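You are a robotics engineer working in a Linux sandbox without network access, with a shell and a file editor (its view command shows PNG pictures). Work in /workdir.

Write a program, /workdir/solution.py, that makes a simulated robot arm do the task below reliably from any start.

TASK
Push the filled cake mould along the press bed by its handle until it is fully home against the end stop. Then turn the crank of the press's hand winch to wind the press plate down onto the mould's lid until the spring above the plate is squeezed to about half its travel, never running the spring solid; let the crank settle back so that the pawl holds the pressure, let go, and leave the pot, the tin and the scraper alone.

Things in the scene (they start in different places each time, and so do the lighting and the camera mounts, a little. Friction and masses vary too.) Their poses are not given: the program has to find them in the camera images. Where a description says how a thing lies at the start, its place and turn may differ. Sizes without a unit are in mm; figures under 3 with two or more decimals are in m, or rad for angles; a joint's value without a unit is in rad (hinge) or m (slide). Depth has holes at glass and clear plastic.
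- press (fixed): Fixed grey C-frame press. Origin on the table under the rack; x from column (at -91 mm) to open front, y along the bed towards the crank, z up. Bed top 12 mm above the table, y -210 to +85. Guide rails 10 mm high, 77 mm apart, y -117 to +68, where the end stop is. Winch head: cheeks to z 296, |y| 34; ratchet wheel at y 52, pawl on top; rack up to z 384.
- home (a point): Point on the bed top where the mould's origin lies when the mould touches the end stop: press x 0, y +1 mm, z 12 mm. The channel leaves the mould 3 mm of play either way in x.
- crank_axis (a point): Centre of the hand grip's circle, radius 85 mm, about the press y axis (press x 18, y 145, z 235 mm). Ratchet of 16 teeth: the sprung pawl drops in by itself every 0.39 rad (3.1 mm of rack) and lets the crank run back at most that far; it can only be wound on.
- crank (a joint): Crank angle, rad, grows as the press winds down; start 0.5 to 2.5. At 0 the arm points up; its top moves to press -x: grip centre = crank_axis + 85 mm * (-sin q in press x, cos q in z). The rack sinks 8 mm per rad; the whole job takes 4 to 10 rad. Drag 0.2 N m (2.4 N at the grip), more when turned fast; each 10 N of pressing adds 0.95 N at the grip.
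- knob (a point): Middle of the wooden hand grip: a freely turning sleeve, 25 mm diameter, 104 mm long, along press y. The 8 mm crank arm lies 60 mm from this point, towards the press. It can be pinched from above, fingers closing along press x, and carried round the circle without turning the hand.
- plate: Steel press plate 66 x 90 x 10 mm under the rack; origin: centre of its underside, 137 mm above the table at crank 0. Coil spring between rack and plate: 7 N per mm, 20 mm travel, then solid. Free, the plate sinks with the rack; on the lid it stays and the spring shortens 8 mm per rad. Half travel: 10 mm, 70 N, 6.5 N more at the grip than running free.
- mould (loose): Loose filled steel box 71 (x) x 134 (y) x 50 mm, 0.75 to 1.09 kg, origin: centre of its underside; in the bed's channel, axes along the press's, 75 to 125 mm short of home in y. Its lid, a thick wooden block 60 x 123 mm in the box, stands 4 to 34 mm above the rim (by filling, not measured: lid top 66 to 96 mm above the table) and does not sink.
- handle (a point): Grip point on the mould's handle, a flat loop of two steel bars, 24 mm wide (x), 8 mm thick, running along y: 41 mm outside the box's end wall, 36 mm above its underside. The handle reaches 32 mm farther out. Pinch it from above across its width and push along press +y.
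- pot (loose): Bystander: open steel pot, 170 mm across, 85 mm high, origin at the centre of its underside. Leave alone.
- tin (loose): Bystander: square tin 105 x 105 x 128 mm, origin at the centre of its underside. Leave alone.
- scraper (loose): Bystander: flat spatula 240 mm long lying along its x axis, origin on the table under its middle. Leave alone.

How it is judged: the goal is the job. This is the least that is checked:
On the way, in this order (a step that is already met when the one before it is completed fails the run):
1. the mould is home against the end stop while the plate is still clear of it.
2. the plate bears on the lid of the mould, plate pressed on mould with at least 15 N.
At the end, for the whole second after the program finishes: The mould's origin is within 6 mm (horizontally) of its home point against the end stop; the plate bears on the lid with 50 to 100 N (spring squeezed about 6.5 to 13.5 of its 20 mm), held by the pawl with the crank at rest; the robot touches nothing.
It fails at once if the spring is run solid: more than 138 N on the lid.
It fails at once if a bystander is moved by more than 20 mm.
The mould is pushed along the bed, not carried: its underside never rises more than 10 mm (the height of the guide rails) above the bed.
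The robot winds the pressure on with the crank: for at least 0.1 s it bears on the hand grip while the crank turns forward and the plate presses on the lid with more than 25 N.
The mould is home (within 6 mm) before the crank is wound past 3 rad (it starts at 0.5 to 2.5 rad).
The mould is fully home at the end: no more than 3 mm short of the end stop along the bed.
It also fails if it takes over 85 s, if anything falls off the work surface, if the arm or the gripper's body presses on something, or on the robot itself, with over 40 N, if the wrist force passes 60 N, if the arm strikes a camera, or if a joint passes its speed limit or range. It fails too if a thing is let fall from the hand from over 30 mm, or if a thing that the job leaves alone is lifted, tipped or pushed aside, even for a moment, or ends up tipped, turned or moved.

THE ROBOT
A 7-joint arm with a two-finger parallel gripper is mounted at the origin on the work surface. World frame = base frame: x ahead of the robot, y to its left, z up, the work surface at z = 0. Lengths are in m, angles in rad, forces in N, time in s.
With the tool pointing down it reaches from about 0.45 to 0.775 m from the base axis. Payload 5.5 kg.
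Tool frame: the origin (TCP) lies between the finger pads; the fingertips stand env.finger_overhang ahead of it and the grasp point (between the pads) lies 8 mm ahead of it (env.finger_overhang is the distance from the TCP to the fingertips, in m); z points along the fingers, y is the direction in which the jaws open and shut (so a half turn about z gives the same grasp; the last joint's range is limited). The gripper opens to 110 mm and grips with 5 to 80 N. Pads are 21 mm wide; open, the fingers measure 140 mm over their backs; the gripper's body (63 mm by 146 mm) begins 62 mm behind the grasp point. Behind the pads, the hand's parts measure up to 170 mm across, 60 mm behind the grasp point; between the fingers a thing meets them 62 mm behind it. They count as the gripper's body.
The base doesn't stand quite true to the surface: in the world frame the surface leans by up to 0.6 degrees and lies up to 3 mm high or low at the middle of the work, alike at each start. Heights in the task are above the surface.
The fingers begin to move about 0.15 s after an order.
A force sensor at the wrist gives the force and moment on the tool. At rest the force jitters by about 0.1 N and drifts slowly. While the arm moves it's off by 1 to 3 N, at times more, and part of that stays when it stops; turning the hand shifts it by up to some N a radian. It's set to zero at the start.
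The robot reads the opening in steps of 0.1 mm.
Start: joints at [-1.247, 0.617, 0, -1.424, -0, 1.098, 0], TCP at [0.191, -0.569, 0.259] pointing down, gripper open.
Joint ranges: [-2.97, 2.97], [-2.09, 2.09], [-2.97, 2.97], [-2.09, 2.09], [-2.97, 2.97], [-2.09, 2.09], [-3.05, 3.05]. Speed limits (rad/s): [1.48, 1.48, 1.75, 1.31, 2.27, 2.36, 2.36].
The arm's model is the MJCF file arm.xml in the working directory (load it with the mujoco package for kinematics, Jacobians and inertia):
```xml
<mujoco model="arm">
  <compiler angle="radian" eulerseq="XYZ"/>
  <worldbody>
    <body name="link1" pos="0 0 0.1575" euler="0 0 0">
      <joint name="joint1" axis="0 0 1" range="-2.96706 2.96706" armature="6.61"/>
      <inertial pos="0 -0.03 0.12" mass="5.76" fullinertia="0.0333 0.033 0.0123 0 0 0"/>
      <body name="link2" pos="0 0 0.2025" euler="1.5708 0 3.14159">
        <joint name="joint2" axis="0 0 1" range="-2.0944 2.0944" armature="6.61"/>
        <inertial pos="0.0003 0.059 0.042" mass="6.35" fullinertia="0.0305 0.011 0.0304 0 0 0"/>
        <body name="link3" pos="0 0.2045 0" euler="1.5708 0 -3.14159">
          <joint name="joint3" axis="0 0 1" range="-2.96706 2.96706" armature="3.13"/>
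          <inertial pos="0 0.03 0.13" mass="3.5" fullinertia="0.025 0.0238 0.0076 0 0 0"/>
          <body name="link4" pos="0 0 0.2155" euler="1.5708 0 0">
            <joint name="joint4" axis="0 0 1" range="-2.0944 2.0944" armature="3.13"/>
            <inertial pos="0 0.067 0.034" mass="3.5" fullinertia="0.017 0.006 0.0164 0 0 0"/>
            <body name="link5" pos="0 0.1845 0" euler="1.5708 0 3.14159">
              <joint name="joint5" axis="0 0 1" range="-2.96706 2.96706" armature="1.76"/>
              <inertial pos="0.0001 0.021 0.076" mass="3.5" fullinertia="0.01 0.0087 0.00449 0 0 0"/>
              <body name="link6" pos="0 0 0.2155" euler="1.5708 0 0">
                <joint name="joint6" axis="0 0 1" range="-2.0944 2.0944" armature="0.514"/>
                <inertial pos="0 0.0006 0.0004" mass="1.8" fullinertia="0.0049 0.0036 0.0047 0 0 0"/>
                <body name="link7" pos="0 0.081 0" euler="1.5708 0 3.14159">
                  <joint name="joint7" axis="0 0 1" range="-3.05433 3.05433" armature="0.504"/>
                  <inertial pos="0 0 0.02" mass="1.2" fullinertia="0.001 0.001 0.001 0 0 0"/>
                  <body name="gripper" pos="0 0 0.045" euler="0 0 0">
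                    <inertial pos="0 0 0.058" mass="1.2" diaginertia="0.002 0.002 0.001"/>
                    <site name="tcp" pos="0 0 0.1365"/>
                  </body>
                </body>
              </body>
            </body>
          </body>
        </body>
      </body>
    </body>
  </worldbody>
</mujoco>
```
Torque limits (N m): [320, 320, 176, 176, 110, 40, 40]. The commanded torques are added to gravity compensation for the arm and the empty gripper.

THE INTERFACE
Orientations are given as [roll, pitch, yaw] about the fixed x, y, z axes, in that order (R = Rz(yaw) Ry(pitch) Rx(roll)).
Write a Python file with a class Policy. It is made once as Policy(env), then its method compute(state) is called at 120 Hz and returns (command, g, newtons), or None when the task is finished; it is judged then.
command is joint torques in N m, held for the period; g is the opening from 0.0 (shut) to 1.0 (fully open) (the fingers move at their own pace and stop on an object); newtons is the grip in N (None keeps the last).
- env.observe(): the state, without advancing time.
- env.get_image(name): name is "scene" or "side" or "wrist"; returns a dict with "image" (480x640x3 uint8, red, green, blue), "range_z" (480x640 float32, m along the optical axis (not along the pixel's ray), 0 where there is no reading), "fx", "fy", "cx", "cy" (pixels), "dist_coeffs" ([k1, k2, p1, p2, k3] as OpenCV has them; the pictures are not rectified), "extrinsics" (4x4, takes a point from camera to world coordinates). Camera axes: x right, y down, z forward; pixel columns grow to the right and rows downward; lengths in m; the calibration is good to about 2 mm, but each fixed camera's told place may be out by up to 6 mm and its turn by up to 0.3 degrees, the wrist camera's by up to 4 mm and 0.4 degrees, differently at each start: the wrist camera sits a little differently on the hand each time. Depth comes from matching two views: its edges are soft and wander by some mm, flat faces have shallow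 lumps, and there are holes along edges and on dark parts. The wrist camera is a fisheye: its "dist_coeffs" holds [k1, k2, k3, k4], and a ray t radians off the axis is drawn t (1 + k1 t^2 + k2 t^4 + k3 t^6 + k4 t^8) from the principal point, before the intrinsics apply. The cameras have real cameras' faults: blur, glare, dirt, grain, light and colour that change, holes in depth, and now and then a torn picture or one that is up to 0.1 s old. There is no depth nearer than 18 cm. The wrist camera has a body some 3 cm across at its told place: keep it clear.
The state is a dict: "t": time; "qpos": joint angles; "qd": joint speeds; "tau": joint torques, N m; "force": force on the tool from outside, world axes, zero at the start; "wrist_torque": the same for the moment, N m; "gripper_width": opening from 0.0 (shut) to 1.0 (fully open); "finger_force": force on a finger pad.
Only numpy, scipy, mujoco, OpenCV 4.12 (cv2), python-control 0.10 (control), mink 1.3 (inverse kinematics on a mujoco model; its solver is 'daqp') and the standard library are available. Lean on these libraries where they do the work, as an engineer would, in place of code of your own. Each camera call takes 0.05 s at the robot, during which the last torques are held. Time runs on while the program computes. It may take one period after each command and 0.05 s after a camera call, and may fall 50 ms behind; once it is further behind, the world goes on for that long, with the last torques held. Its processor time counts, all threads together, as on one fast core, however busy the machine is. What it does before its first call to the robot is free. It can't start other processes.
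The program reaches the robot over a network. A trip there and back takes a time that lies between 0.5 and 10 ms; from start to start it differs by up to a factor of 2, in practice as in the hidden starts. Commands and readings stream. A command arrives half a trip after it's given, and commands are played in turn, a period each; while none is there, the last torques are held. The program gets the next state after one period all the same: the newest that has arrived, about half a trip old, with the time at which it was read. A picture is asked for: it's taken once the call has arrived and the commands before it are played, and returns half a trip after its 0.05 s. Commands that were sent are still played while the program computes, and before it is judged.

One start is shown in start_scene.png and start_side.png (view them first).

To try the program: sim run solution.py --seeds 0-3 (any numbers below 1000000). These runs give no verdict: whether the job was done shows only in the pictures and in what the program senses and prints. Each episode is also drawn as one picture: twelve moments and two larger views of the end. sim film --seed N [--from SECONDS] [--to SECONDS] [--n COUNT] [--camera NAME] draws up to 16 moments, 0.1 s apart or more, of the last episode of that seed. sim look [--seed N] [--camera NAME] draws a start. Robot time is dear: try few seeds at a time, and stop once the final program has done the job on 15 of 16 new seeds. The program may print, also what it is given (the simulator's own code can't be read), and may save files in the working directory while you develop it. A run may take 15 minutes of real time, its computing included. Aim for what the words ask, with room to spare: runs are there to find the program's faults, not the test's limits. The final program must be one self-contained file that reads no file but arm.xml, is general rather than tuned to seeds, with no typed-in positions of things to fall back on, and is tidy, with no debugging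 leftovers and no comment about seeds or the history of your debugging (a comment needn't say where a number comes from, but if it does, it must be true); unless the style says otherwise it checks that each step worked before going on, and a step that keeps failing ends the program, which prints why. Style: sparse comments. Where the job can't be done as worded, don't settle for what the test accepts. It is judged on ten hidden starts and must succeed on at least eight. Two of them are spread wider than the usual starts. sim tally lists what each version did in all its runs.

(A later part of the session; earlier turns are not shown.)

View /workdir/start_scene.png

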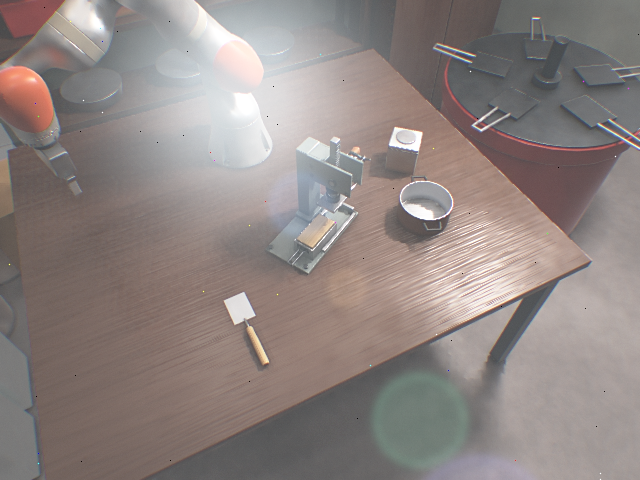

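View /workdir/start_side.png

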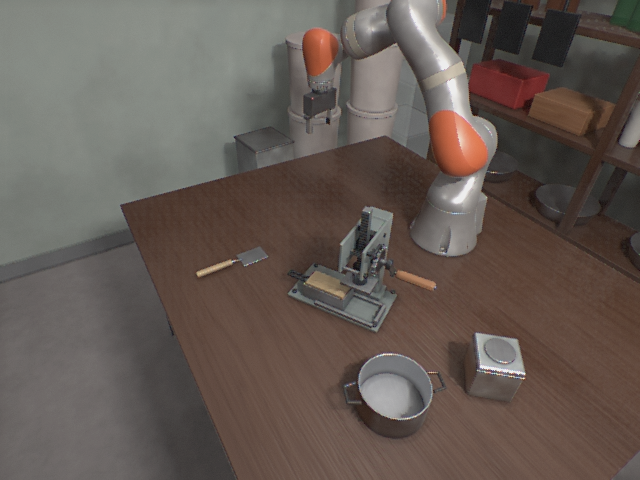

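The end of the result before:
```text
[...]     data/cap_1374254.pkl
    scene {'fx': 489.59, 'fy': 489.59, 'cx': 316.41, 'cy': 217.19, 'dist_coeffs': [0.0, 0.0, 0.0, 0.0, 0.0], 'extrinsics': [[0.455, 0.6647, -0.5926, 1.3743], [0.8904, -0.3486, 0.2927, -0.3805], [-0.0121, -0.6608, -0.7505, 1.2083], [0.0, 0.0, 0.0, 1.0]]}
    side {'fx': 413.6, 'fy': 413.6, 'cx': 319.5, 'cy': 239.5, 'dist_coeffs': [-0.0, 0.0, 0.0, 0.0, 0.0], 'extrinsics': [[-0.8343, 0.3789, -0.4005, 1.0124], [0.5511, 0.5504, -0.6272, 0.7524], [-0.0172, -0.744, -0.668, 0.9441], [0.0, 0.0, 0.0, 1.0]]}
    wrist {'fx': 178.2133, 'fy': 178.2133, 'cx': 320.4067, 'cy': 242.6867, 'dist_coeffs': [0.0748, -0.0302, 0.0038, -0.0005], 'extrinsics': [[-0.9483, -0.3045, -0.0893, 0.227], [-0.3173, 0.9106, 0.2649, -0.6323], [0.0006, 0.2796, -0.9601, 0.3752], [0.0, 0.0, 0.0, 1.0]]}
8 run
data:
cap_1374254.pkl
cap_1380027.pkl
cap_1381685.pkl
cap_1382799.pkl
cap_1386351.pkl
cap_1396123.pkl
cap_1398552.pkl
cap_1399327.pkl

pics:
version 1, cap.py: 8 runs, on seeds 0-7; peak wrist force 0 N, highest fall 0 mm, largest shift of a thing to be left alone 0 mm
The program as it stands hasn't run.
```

```bash
cd /workdir; cat > v.py <<'E'
import numpy as np, pickle, glob, cv2
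fs=sorted(glob.glob('data/cap_*'),key=lambda f:['1380027','1382799','1399327','1398552','1396123','1386351','1381685','1374254'].index(f[9:-4]))
D=[pickle.load(open(f,'rb')) for f in fs]
def cloud(c):
    v,u=np.mgrid[:480,:640]; z=c['range_z']
    P=np.stack([(u-c['cx'])/c['fx']*z,(v-c['cy'])/c['fy']*z,z],-1)[z>0]
    return P@c['extrinsics'][:3,:3].T+c['extrinsics'][:3,3], c['image'][z>0]
if __name__=='__main__':
  for n,(x0,y0) in (('scene',(170,70)),('side',(190,160))):
    ims=[cv2.resize(d[n]['image'][y0:y0+260,x0:x0+320,::-1],None,fx=1.5,fy=1.5,interpolation=cv2.INTER_CUBIC) for d in D]
    cv2.imwrite(f'pics/{n}.png',np.vstack([np.hstack(ims[:4]),np.hstack(ims[4:])]))
  ims=[]
  for d in D:
    H=np.zeros((400,500))
    for n in('scene','side'):
        P,_=cloud(d[n]); i=((P[:,0]-.2)/.002).astype(int); j=((P[:,1]+.5)/.002).astype(int)
        k=(i>=0)&(i<400)&(j>=0)&(j<500); np.maximum.at(H,(i[k],j[k]),P[k,2])
    ims.append(cv2.applyColorMap(np.uint8(np.clip(H/.4,0,1)**.5*255),cv2.COLORMAP_TURBO))
  cv2.imwrite('pics/h.png',np.vstack([np.hstack(ims[:4]),np.hstack(ims[4:])]))
  d=D[0]
  cv2.imwrite('pics/z.png',np.hstack([cv2.resize(d['side']['image'][190:350,280:450,::-1],None,fx=5,fy=5,interpolation=cv2.INTER_CUBIC),cv2.resize(d['wrist']['image'][:,:,::-1],(1066,800))]))
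E
python3 v.py
```

View /workdir/pics/side.png

View /workdir/pics/scene.png

View /workdir/pics/h.png

View /workdir/pics/z.png

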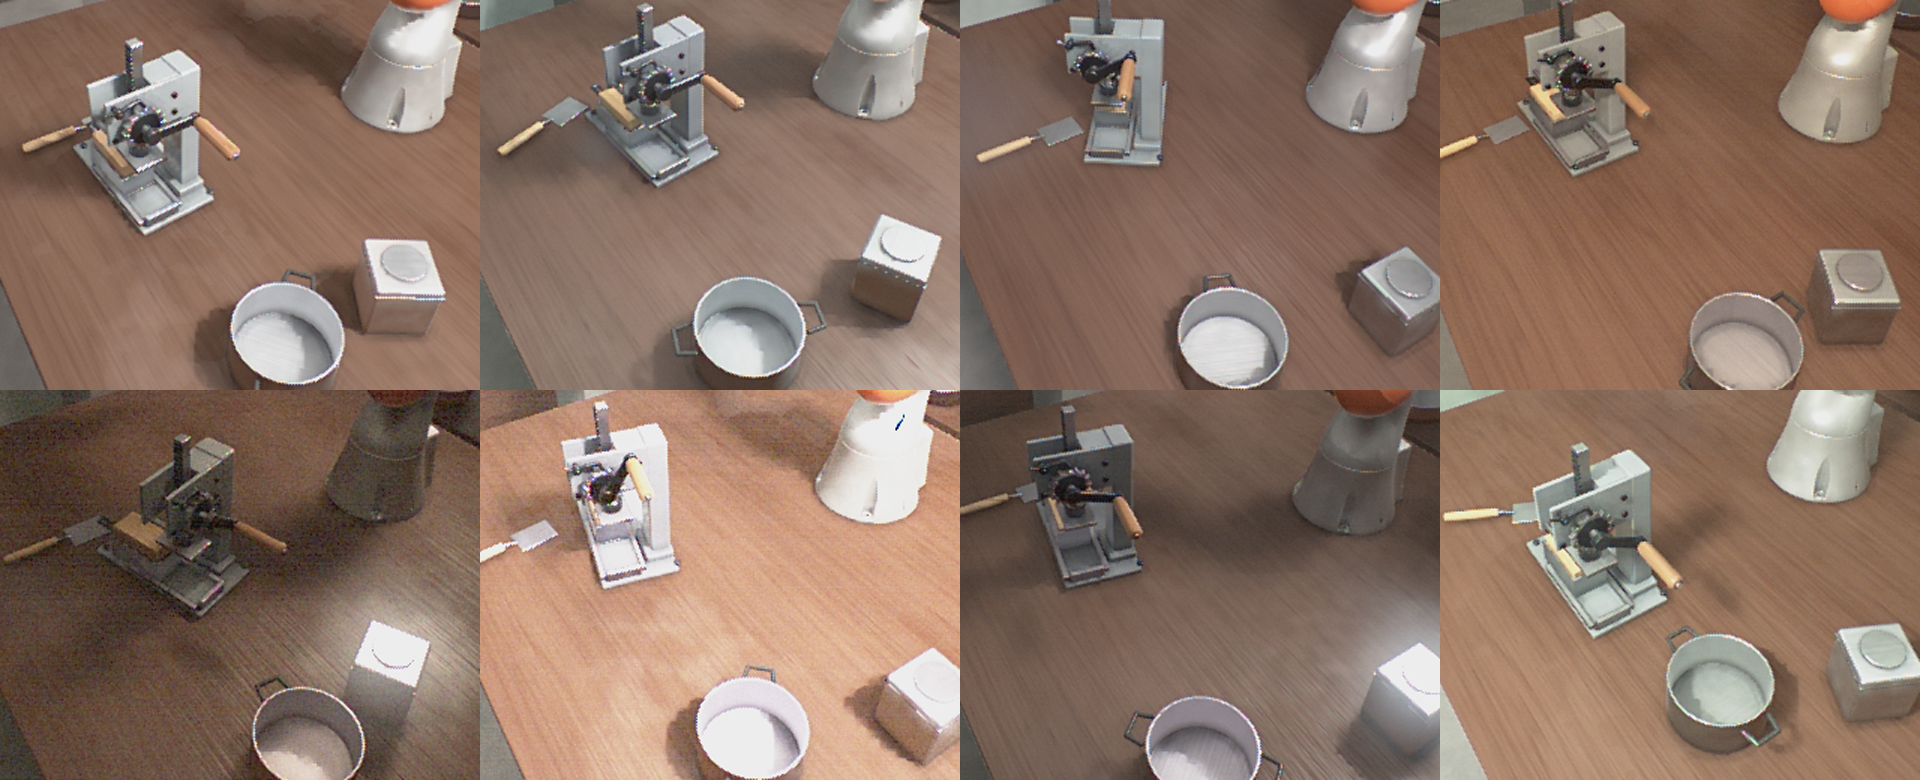

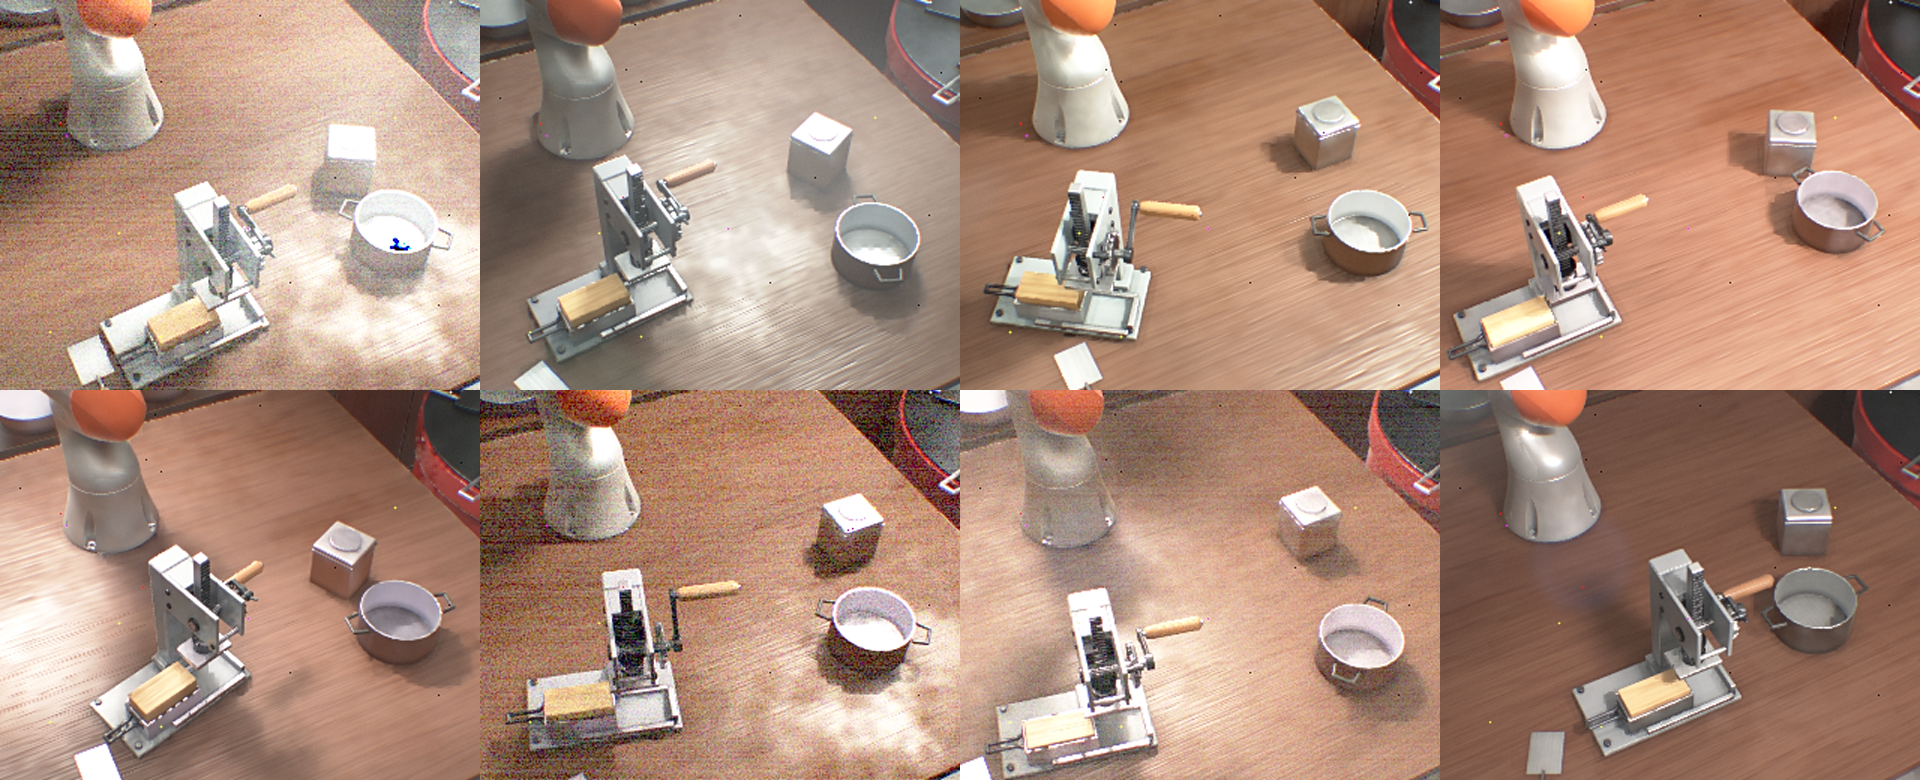

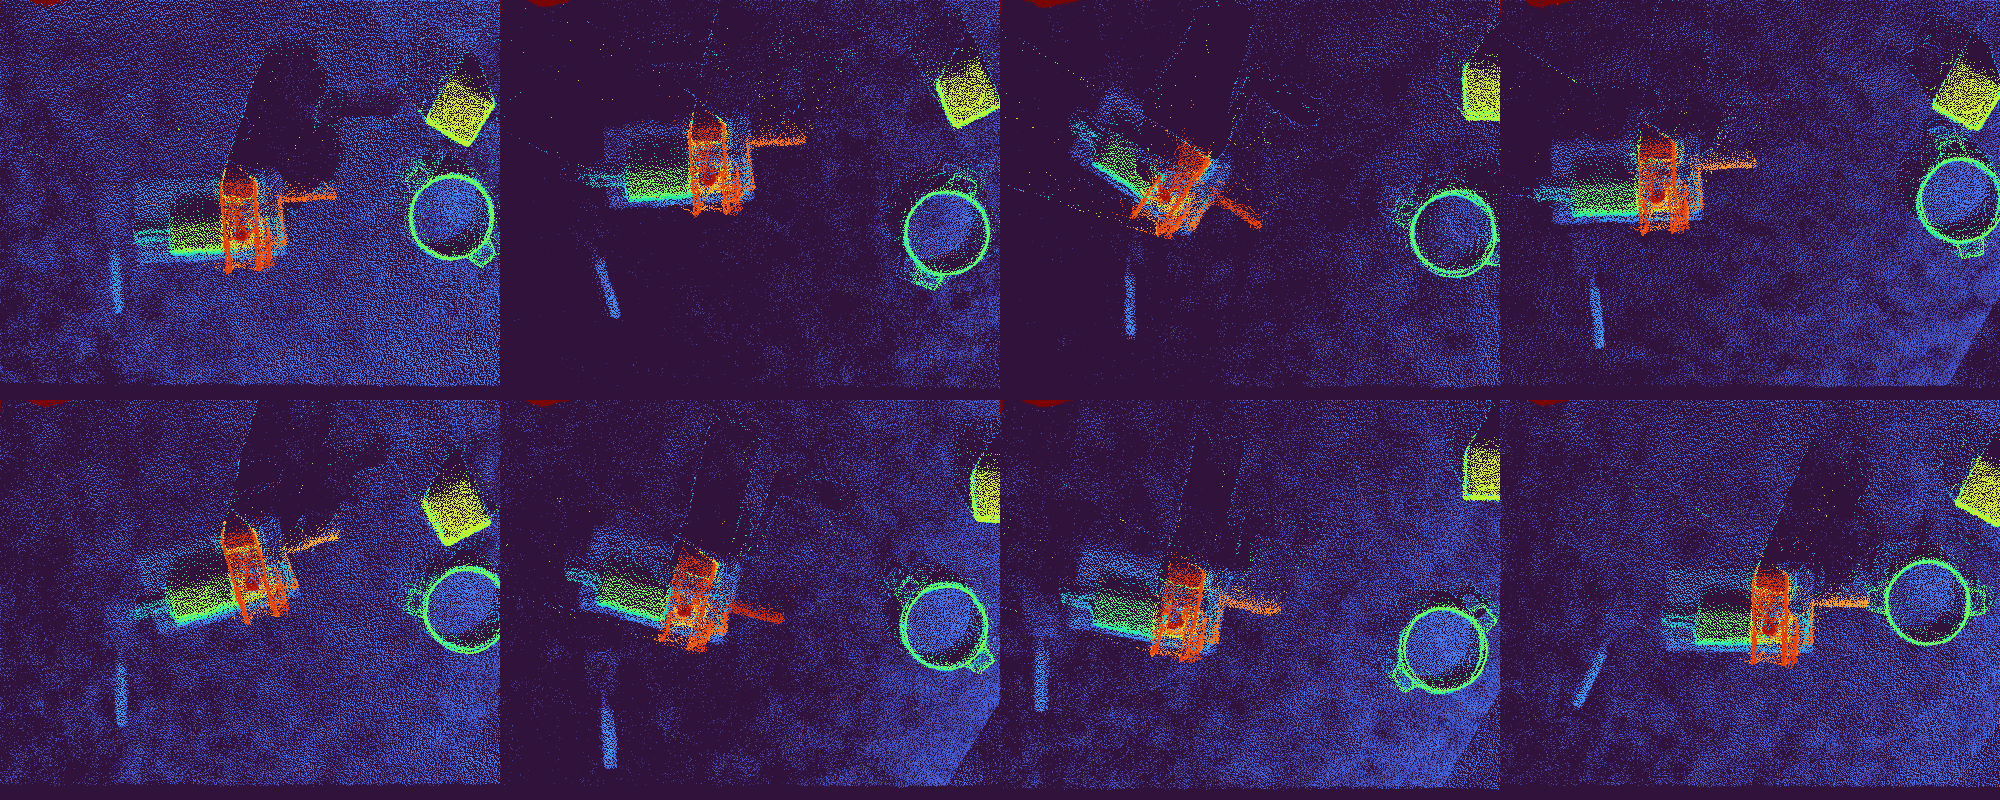

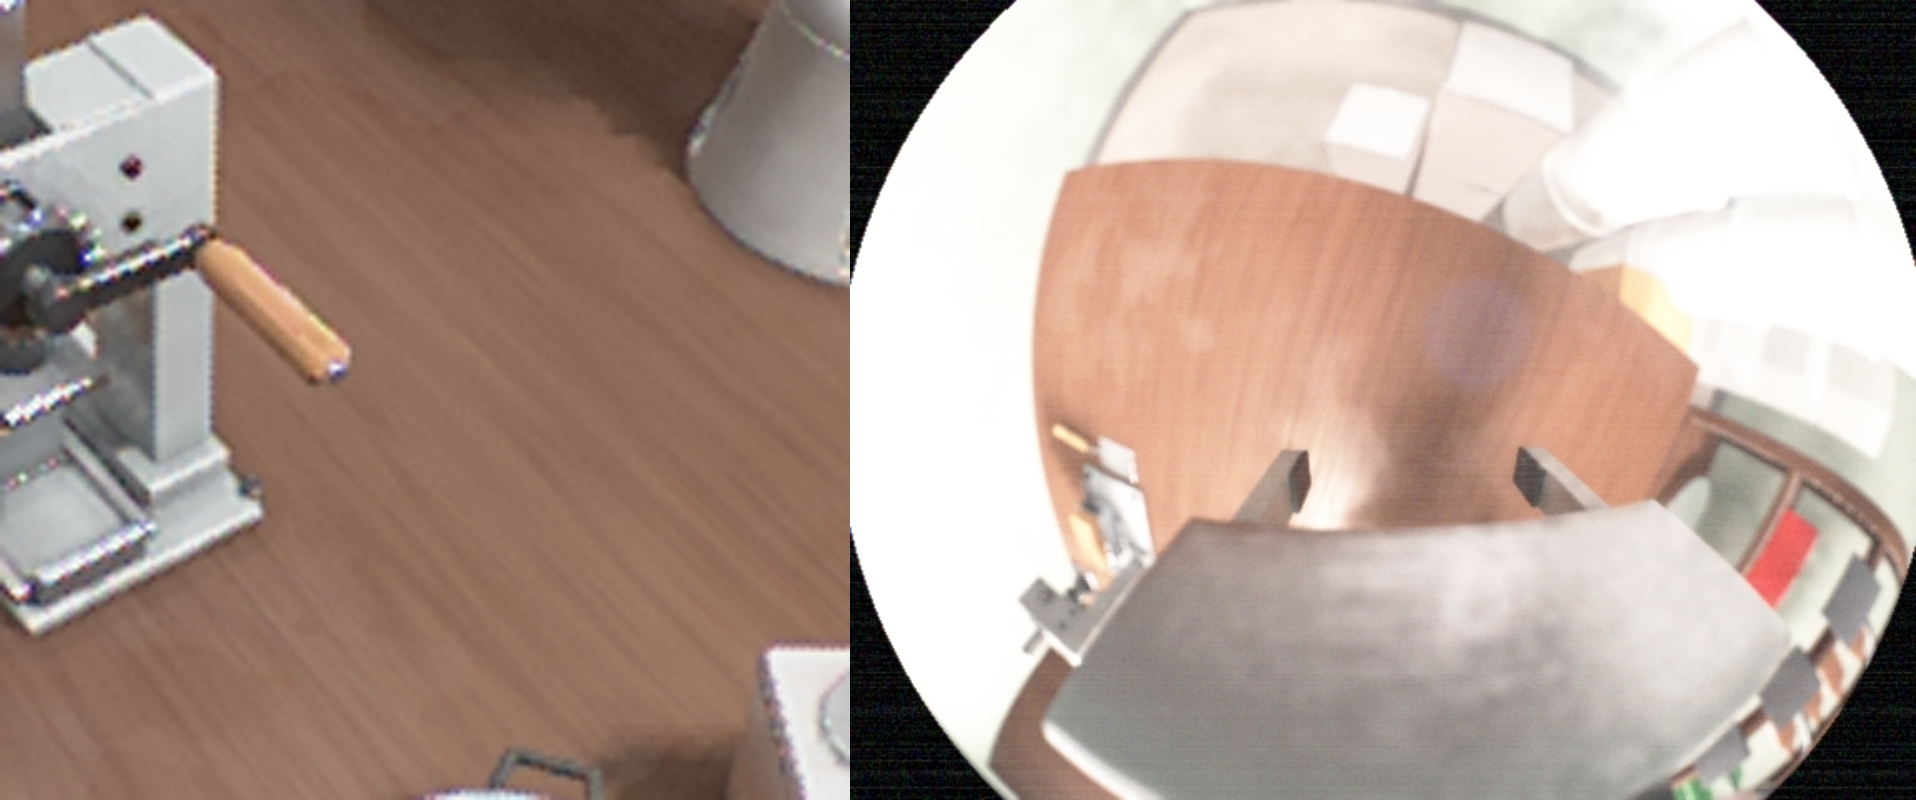

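```bash
cd /workdir; cat > v2.py <<'E'
from v import *
from scipy.optimize import least_squares
def level(P):
    k=(abs(P[:,2])<.03)&(P[:,0]>.25)&(P[:,0]<.9)&(abs(P[:,1])<.5); Q=P[k]
    A=np.c_[Q[:,0]-.6,Q[:,1],np.ones(len(Q))]; w=np.ones(len(Q),bool)
    for t in(.01,.006,.004,.004):
        c=np.linalg.lstsq(A[w],Q[w,2],rcond=None)[0]; r=Q[:,2]-A@c; w=abs(r)<t
    print(np.round(c*1000,1),round(r[w].std()*1000,2),end=' ')
    P=P.copy(); P[:,2]-=np.c_[P[:,0]-.6,P[:,1],np.ones(len(P))]@c
    P[:,:2]+=P[:,2:]*c[:2]
    return P
B=np.array([[-115,60,26,34,190,296],[-115,60,-34,-26,190,296],[-115,-67,-26,26,0,296],[-10,10,-10,10,200,372],[-125,60,-210,85,0,12]])/1000
def loc(P,p):
    c,s=np.cos(p[2]),np.sin(p[2]); return (P-[p[0],p[1],0])@np.array([[c,-s,0],[s,c,0],[0,0,1]])
def sd(L):
    q=abs(L[:,None]-(B[:,::2]+B[:,1::2])/2)-(B[:,1::2]-B[:,::2])/2
    return (np.linalg.norm(np.maximum(q,0),axis=2)+np.minimum(q.max(2),0)).min(1)
al={'scene':[],'side':[]}
for d in D:
  for n in al:
    P,C=cloud(d[n]); P=level(P)
    w=(P[:,0]>.35)&(P[:,0]<.9)&(abs(P[:,1])<.35)
    o=np.median(P[w&(P[:,2]>.335)&(P[:,2]<.39)],0)
    H=P[w&(P[:,2]>.19)&(P[:,2]<.39)]
    r=min((least_squares(lambda p:sd(loc(H,p)),[o[0],o[1],y],loss='cauchy',f_scale=.003) for y in(-.5,-.2,0,.3)),key=lambda r:r.cost)
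    print(n,r.x.round(4)); L=loc(P,r.x); k=(abs(L[:,0])<.16)&(abs(L[:,1])<.29)&(L[:,2]>.006)&(L[:,2]<.4); al[n].append((L[k],C[k]))
def draw(L,C,s=1600):
    out=[]
    for a,b,c,ra,rb in((1,0,2,(-.29,.22),(-.2,.2)),(1,2,0,(-.29,.22),(0,.4)),(0,2,1,(-.16,.12),(0,.4))):
        im=np.full((int((rb[1]-rb[0])*s),int((ra[1]-ra[0])*s),3),(90,40,0),np.uint8)
        for g in np.arange(-.3,.4,.05):
            x=int((g-ra[0])*s); cv2.line(im,(x,0),(x,999),(0,120,0)); cv2.putText(im,'%d'%round(g*1000),(x,12),0,.4,(0,255,255))
            y=int((rb[1]-g)*s); cv2.line(im,(0,y),(999,y),(0,120,0)); cv2.putText(im,'%d'%round(g*1000),(0,y),0,.4,(0,255,255))
        o=np.argsort(L[:,c]); x=((L[o,a]-ra[0])*s).astype(int); y=((rb[1]-L[o,b])*s).astype(int); k=(x>=0)&(y>=0)&(x<im.shape[1])&(y<im.shape[0])
        im[y[k],x[k]]=C[o][k][:,::-1]; out.append(im)
    return np.hstack(out)
cv2.imwrite('pics/m.png',np.vstack([draw(np.vstack([a for a,b in al[n]]),np.vstack([b for a,b in al[n]])) for n in al]))
E
python3 v2.py
```

View /workdir/pics/m.png

```text
[-4.8 11.8  5.7] 2.07 scene [ 0.6803 -0.0126  0.0806]
[-4.6 10.8 -4.2] 1.84 side [ 0.6785 -0.0061  0.0697]
[ 0.3 10.7 -4.7] 2.05 scene [ 0.567  -0.0774  0.0688]
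[-3.5  7.4 -2.6] 1.87 side [ 0.5636 -0.0698  0.0677]
[-0.  12.9 -2.3] 2.08 scene [ 0.6016 -0.1713 -0.5462]
[ 3.8 10.8 -8.4] 1.88 side [ 0.6029 -0.1663 -0.5305]
[ 0.9  6.3 -2.8] 2.07 scene [ 0.6084 -0.183   0.0291]
[-0.3  3.   0.9] 1.84 side [ 0.602  -0.1738  0.0378]
[-3.   9.5  3.2] 2.05 scene [0.5719 0.0086 0.2854]
[-2.6 11.2 -4.1] 1.86 side [0.5822 0.0172 0.287 ]
[-3.8  5.4 -1.5] 2.07 scene [ 0.6201 -0.1301 -0.2209]
[ 0.4 11.3 -2.1] 1.85 side [ 0.6331 -0.1205 -0.2516]
[1.6 7.5 1.2] 2.07 scene [ 0.6478 -0.1485 -0.2244]
[ 2.5  7.6 -1.3] 1.87 side [ 0.6544 -0.1377 -0.1969]
[-4.1 10.   3.3] 2.03 scene [ 0.6647  0.0431 -0.0039]
[-1.3  7.6 -2.4] 1.87 side [ 0.6664  0.0479 -0.0175]
```

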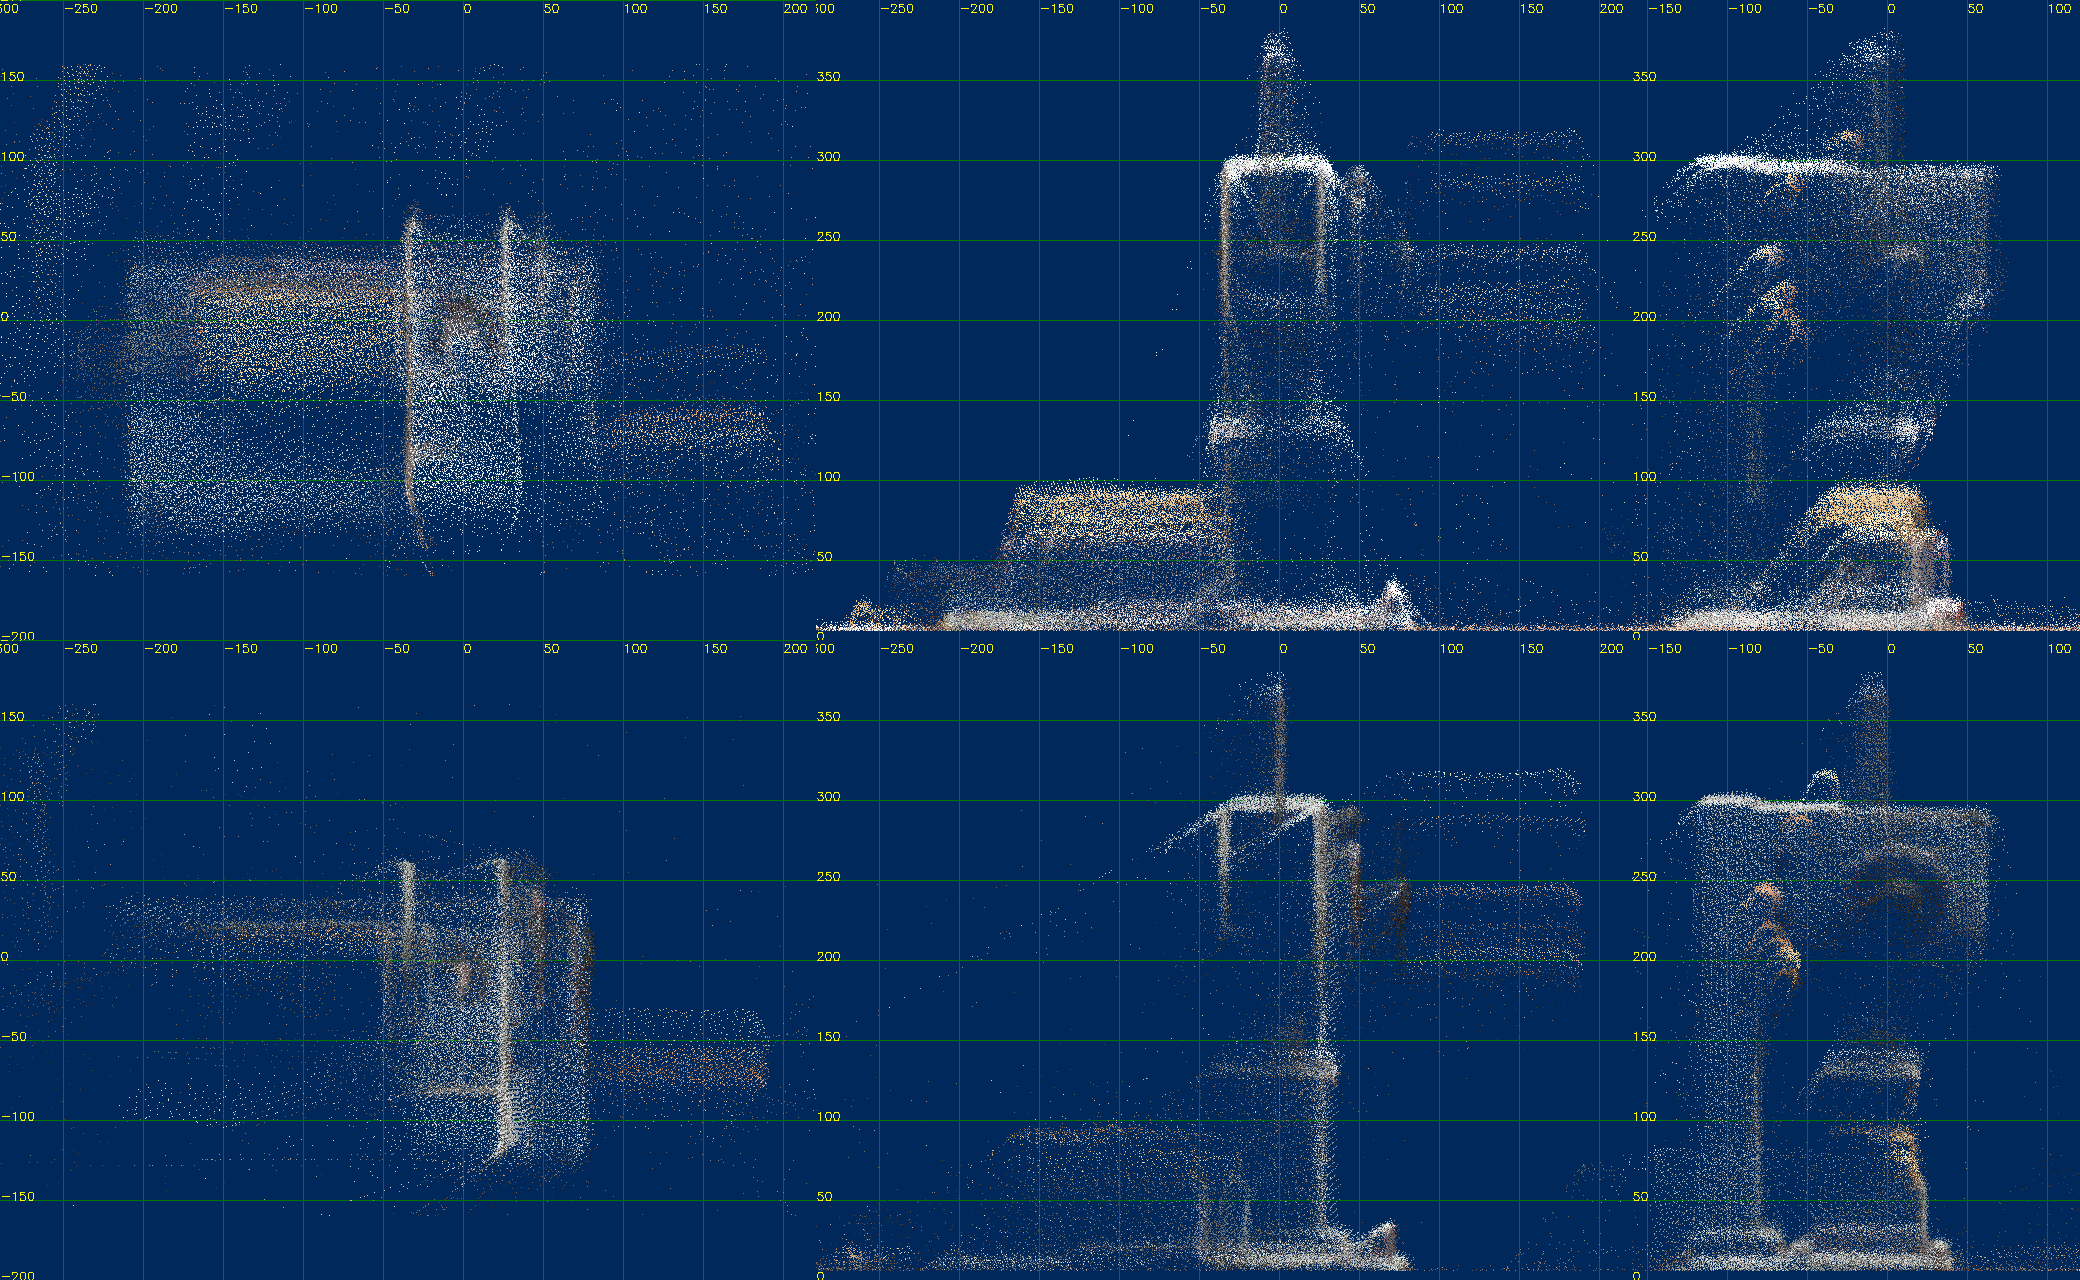

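```bash
cd /workdir; cat > p1.py <<'E'
"""Push the cake mould home, then wind the press to half its spring travel."""
import cv2
import mujoco
import numpy as np
from scipy.optimize import least_squares
from scipy.spatial import cKDTree
from scipy.spatial.transform import Rotation

DT = 1 / 120
X, Y, Z = np.eye(3)
FULL_OPENING = 0.110
GRASP_AHEAD = 0.008

# Boxes in the press frame: x, y and z ranges.
PRESS_BOXES = 1e-3 * np.array([
    [-111, 72, 26, 34, 200, 296],    # cheeks
    [-111, 72, -34, -26, 200, 296],
    [-111, -71, -30, 30, 12, 300],   # column
    [-10, 10, -8, 8, 200, 368],      # rack
    [-120, 55, -210, 85, 0, 12],     # bed
    [38.5, 46, -117, 68, 12, 22],    # rails
    [-46, -38.5, -117, 68, 12, 22],
])
HOME_Y = 0.001
HANDLE = np.array([0, -0.108, 0.048])  # from the point on the table under the mould
LID_HALF = np.array([0.030, 0.0615])
CRANK_AXIS = np.array([0.018, 0.145, 0.235])
CRANK_RADIUS = 0.085
KNOB_RADIUS = 0.0125
TOOTH = 2 * np.pi / 16
RACK_PER_RAD = 0.008
PLATE_AT_ZERO = 0.137
SPRING_RATE = 7000.0
HALF_TRAVEL = 0.010


class StepFailed(Exception):
    pass


def rotation(vector):
    return Rotation.from_rotvec(vector).as_matrix()


def smoothstep(s):
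    return s ** 3 * (10 - 15 * s + 6 * s * s)


def radial(angle):
    return np.array([-np.sin(angle), 0, np.cos(angle)])


def tangent(angle):
    return radial(angle + np.pi / 2)


class Frame:
    def __init__(self, origin, axes):
        self.origin, self.axes = origin, axes

    def world(self, points):
        return np.asarray(points) @ self.axes.T + self.origin

    def local(self, points):
        return (points - self.origin) @ self.axes


class View:
    """A depth picture as world points, with the table plane as this camera sees it."""

    def __init__(self, shot, fisheye):
        depth = shot["range_z"]
        rows, cols = np.nonzero(depth > 0)
        rays = np.c_[(cols - shot["cx"]) / shot["fx"], (rows - shot["cy"]) / shot["fy"]]
        coeffs = np.asarray(shot["dist_coeffs"], float)
        if fisheye:
            t = np.linspace(1e-6, 1.3, 500)
            drawn = t * np.polyval(np.r_[coeffs[3::-1], 1], t * t)
            rays *= np.interp(np.hypot(*rays.T), drawn, np.tan(t) / drawn, right=np.nan)[:, None]
        elif np.abs(coeffs).max() > 1e-4:
            rays = cv2.undistortPoints(rays[:, None], np.eye(3), coeffs)[:, 0]
        pose = np.asarray(shot["extrinsics"])
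        self.eye = pose[:3, 3]
        points = np.c_[rays, np.ones(len(rays))] * depth[rows, cols, None]
        points = points @ pose[:3, :3].T + self.eye
        reach = np.hypot(points[:, 0], points[:, 1])
        self.points = points[(reach > 0.25) & (reach < 1) & (points[:, 0] > 0)
                             & (points[:, 2] > -0.03) & (points[:, 2] < 0.4)]
        self.table = self.fit_table()

    def fit_table(self):
        low = self.points[self.points[:, 2] < 0.025][::7]
        if len(low) < 300:
            raise StepFailed("the table is not visible")
        terms = np.c_[low[:, :2], np.ones(len(low))]
        weight = np.ones(len(low))
        for scale in (0.006, 0.004, 0.003, 0.002, 0.002, 0.002, 0.002):
            plane = np.linalg.lstsq(terms * weight[:, None], low[:, 2] * weight, rcond=None)[0]
            weight = 1 / (1 + ((low[:, 2] - terms @ plane) / scale) ** 2)
        return Frame(plane[2] * Z, rotation([plane[1], -plane[0], 0]))


def box_surfaces(boxes, pitch=0.003):
    points, normals = [], []
    for box in boxes.reshape(-1, 3, 2):
        ticks = [np.linspace(lo, hi, 2 * int(np.ceil((hi - lo) / pitch)) + 1)[1::2] for lo, hi in box]
        for axis in range(3):
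            for level, sign in zip(box[axis], (-1, 1)):
                grid = np.meshgrid(*ticks[:axis], [level], *ticks[axis + 1:])
                points.append(np.stack(grid, -1).reshape(-1, 3))
                normals.append(np.tile(sign * np.eye(3)[axis], (len(points[-1]), 1)))
    return np.vstack(points), np.vstack(normals)


PRESS_POINTS, PRESS_NORMALS = box_surfaces(PRESS_BOXES)


def align_press(view, frame, gates, count):
    """Point-to-plane ICP in the table plane. Returns the frame and the share of points matched."""
    facing = np.sum((frame.local(view.eye) - PRESS_POINTS) * PRESS_NORMALS, axis=1) > 0
    model, normals = PRESS_POINTS[facing], PRESS_NORMALS[facing]
    tree = cKDTree(model, balanced_tree=False)
    x, y, z = frame.local(view.points).T
    head = (z > 0.16) & (np.hypot(x, y) < 0.2)
    column = (z > 0.04) & (abs(x + 0.1) < 0.04) & (abs(y) < 0.05)
    points = view.points[head | column]
    if len(points) < 100:
        return frame, 0.0
    points = points[::max(1, len(points) // count)]
    for gate in gates:
        local = frame.local(points)
        distance, index = tree.query(local)
        n = normals[index]
        weight = 1 / (1 + (distance / gate) ** 2)
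        terms = np.c_[n[:, :2], local[:, 0] * n[:, 1] - local[:, 1] * n[:, 0]]
        gap = local - model[index]
        # Points beyond a face's edge pull along the face as well.
        pull = 0.3 * weight
        zero, one = np.zeros(len(local)), np.ones(len(local))
        step = np.linalg.lstsq(
            np.vstack([terms * weight[:, None], np.c_[one, zero, -local[:, 1]] * pull[:, None],
                       np.c_[zero, one, local[:, 0]] * pull[:, None]]),
            np.r_[np.sum(gap * n, axis=1) * weight, gap[:, 0] * pull, gap[:, 1] * pull], rcond=None)[0]
        frame = Frame(frame.world([step[0], step[1], 0]), frame.axes @ rotation(step[2] * Z))
    return frame, np.mean(distance < 0.005)


def find_press(view):
    """Search every turn of the press about its rack, the tallest thing on the table."""
    local = view.table.local(view.points)
    tall = local[(local[:, 2] > 0.335) & (local[:, 2] < 0.39), :2]
    if len(tall) < 10:
        raise StepFailed("the press's rack is not visible")
    groups = cKDTree(tall).query_ball_point(tall, 0.025)
    origin = view.table.world(np.r_[np.median(tall[max(groups, key=len)], axis=0), 0])
    view.points = view.points[np.linalg.norm(view.points[:, :2] - origin[:2], axis=1) < 0.3]
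    fits = []
    for yaw in np.arange(16) * np.pi / 8:
        guess = Frame(origin, view.table.axes @ rotation(yaw * Z))
        fits.append(align_press(view, guess, [0.012] * 3 + [0.005] * 3, 200))
        yield
    frame, share = align_press(view, max(fits, key=lambda fit: fit[1])[0], [0.004] * 10, 1500)
    if share < 0.35:
        raise StepFailed("nothing in view has the shape of the press")
    return frame


def find_crank(view, press):
    local = press.local(view.points) - CRANK_AXIS
    local = local[(abs(local[:, 1]) < 0.04) & (abs(np.hypot(local[:, 0], local[:, 2]) - CRANK_RADIUS) < 0.025)]
    eye = press.local(view.eye) - CRANK_AXIS
    angles = np.arange(0.1, 2.95, 0.02)
    votes = []
    for angle in angles:
        centre = CRANK_RADIUS * radial(angle)
        offset = (local - centre)[:, ::2]
        on_sleeve = np.exp(-((np.hypot(*offset.T) - KNOB_RADIUS) / 0.004) ** 2)
        votes.append(on_sleeve @ (offset @ (eye - centre)[::2] > 0))
    if max(votes) < 20:
        raise StepFailed("the crank's hand grip is not visible")
    return angles[np.argmax(votes)]


def find_lid(view, press):
    """Centre of the lid's top in the press frame; only the end near the handle need be visible."""
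    local = press.local(view.points)
    x, y, z = local.T
    local = local[(abs(x) < 0.045) & (y > -0.22) & (y < -0.05) & (z > 0.06) & (z < 0.105)]
    core = local[abs(local[:, 0]) < 0.02]
    if len(core) < 60:
        raise StepFailed("the mould's lid is not visible")
    top = local[abs(local[:, 2] - np.median(core[:, 2])) < 0.003]
    end = np.percentile(top[:, 1], 1)
    height = np.median(core[core[:, 1] > end + 0.01, 2])
    return np.array([np.mean(np.percentile(top[:, 0], [5, 95])), end + LID_HALF[1], height])


class Arm:
    """Tracks a pose of the grasp point with differential IK and inertia-weighted PD."""

    BANDWIDTH = 18.0
    SPEED_CAP = 0.75 * np.array([1.48, 1.48, 1.75, 1.31, 2.27, 2.36, 2.36])

    def __init__(self):
        self.model = mujoco.MjModel.from_xml_path("arm.xml")
        self.data = mujoco.MjData(self.model)
        self.q_ref = None
        self.qd_ref = np.zeros(7)
        self.raw_force, self.force_bias = np.zeros(3), np.zeros(3)
        self.opening, self.grip = FULL_OPENING, 20.0

    def kinematics(self, q):
        self.data.qpos[:] = q
        mujoco.mj_kinematics(self.model, self.data)
        mujoco.mj_comPos(self.model, self.data)
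        axes = self.data.site("tcp").xmat.reshape(3, 3).copy()
        point = self.data.site("tcp").xpos + GRASP_AHEAD * axes[:, 2]
        jacobian = np.zeros((6, 7))
        mujoco.mj_jac(self.model, self.data, jacobian[:3], jacobian[3:], point, self.model.body("gripper").id)
        return point, axes, jacobian

    def sense(self, state):
        self.time = state["t"]
        self.q, self.qd = np.array(state["qpos"]), np.array(state["qd"])
        self.point, axes, _ = self.kinematics(self.q)
        self.width = state["gripper_width"] * FULL_OPENING
        self.raw_force += 0.3 * (state["force"] - self.raw_force)
        self.force = self.raw_force - self.force_bias
        if self.q_ref is None:
            self.q_ref, self.goal, self.goal_axes = self.q.copy(), self.point.copy(), axes

    def solve(self, q, point, axes, iterations):
        """Newton steps towards the pose, with joint 3 at zero so that the elbow stays up."""
        for _ in range(iterations):
            here, here_axes, jacobian = self.kinematics(q)
            error = np.r_[point - here, Rotation.from_matrix(axes @ here_axes.T).as_rotvec(), -q[2]]
            jacobian = np.vstack([jacobian, np.eye(7)[2]])
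            q = q + np.linalg.solve(jacobian.T @ jacobian + 1e-4 * np.eye(7), jacobian.T @ error)
        return np.clip(q, self.model.jnt_range[:, 0] + 0.05, self.model.jnt_range[:, 1] - 0.05)

    def torques(self):
        qd = (self.solve(self.q_ref, self.goal, self.goal_axes, 2) - self.q_ref) / DT
        qd /= max(1.0, np.max(abs(qd) / self.SPEED_CAP))
        self.q_ref = self.q_ref + qd * DT
        change = 0.5 * (qd - self.qd_ref)
        self.qd_ref = self.qd_ref + change
        self.data.qpos[:], self.data.qvel[:] = self.q, self.qd
        self.data.qacc[:] = (np.clip(change / DT, -4, 4) + self.BANDWIDTH ** 2 * (self.q_ref - self.q)
                             + 1.6 * self.BANDWIDTH * (self.qd_ref - self.qd))
        self.model.opt.gravity[:] = 0
        mujoco.mj_inverse(self.model, self.data)
        return self.data.qfrc_inverse.copy()

    def wait(self, seconds):
        for _ in range(round(seconds / DT)):
            yield

    def move(self, point, axes=None, speed=0.25):
        """A straight move through free space; an unexpected contact ends it."""
        start, start_axes, start_force = self.goal, self.goal_axes, self.force
        turn = np.zeros(3) if axes is None else Rotation.from_matrix(axes @ start_axes.T).as_rotvec()
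        steps = round((0.4 + max(np.linalg.norm(point - start) / speed, np.linalg.norm(turn) / 0.9)) / DT)
        for s in smoothstep(np.arange(1, steps + 1) / steps):
            self.goal, self.goal_axes = start + s * (point - start), rotation(s * turn) @ start_axes
            yield
            if np.linalg.norm(self.force - start_force) > 20:
                raise StepFailed("the hand met something on its way")

    def swing(self, point, axes):
        """A joint-space move, for long ways and large turns."""
        start = self.q_ref
        guess = start.copy()
        guess[0] = np.arctan2(point[1], point[0])
        twist = self.kinematics(guess)[1].T @ axes
        guess[6] += np.arctan2(twist[1, 0], twist[0, 0])
        way = self.solve(guess, point, axes, 15) - start
        steps = round((0.3 + 1.9 * np.max(abs(way) / self.SPEED_CAP)) / DT)
        for s in smoothstep(np.arange(1, steps + 1) / steps):
            self.goal, self.goal_axes, _ = self.kinematics(start + s * way)
            yield
E
cat > t1.py <<'E'
from p1 import *
from v import D
import time
def run(g):
    try:
        while True: next(g)
    except StopIteration as e: return e.value
a=Arm(); p,R,_=a.kinematics(D[0]['st']['qpos']); print(R, R.T@(D[0]['wrist']['extrinsics'][:3,3]-p))
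for d in D:
    for n in('scene','side'):
        t=time.process_time(); v=View(d[n],False); t1=time.process_time(); v.points=v.points[np.linalg.norm(v.points[:,:2]-p[:2],axis=1)>.13]
        f=run(find_press(v)); t2=time.process_time()
        try: l=find_lid(v,f).round(4)
        except StepFailed: l=None
        print(n,f.origin.round(4),np.arctan2(f.axes[1,0],f.axes[0,0]).round(3),align_press(v,f,[.004],1500)[1].round(2),find_crank(v,f).round(2),l,round(t1-t,3),round(t2-t1,3))
E
OMP_NUM_THREADS=1 python3 t1.py
```

```text
[[-3.18165509e-01  9.48035158e-01  2.17968480e-04]
 [ 9.48034989e-01  3.18165582e-01 -5.67661384e-04]
 [-6.07513018e-04  2.60314722e-05 -9.99999815e-01]] [-0.07203171  0.01398872 -0.12516626]
scene [ 0.6658 -0.0146  0.0052] 0.089 0.66 1.6 [ 0.0003 -0.0764  0.0899] 0.047 0.198
side [ 0.6673 -0.0148 -0.0047] 0.057 0.6 1.6 None 0.021 0.227
scene [ 0.558  -0.0788 -0.0056] 0.082 0.61 1.62 [-0.0007 -0.1     0.0885] 0.019 0.24
side [ 0.5548 -0.0782 -0.0032] 0.043 0.59 1.62 [ 0.0156 -0.0994  0.089 ] 0.02 0.228
scene [ 0.5844 -0.1663 -0.0044] -0.619 0.51 1.08 [ 0.0059 -0.0822  0.0824] 0.02 0.269
side [ 0.5941 -0.169  -0.0101] -0.62 0.57 1.06 None 0.018 0.203
scene [ 0.5935 -0.1854 -0.0041] 0.056 0.53 1.96 [-0.0027 -0.0993  0.0767] 0.018 0.231
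side [ 5.918e-01 -1.819e-01  3.000e-04] 0.008 0.56 2.0 [ 0.0171 -0.1119  0.0811] 0.018 0.207
scene [0.5639 0.0051 0.0031] 0.306 0.73 2.22 [-0.001  -0.1016  0.0931] 0.018 0.172
side [ 0.5688  0.0057 -0.0041] 0.262 0.58 2.26 [ 0.0088 -0.0942  0.0941] 0.018 0.209
scene [ 0.6179 -0.1318 -0.0023] -0.197 0.39 0.56 [-0.0055 -0.1019  0.0846] 0.018 0.23
side [ 0.6201 -0.1253 -0.0034] -0.284 0.54 0.64 None 0.018 0.211
scene [ 0.6458 -0.1516 -0.    ] -0.134 0.4 1.86 [-0.0039 -0.0915  0.0665] 0.018 0.248
side [ 0.6424 -0.1437 -0.0022] -0.223 0.58 1.88 None 0.018 0.223
scene [0.6522 0.0423 0.0033] 0.003 0.66 2.08 [ 0.0001 -0.0797  0.0752] 0.02 0.211
side [ 0.6564  0.0406 -0.0023] -0.045 0.59 2.08 None 0.021 0.221
```

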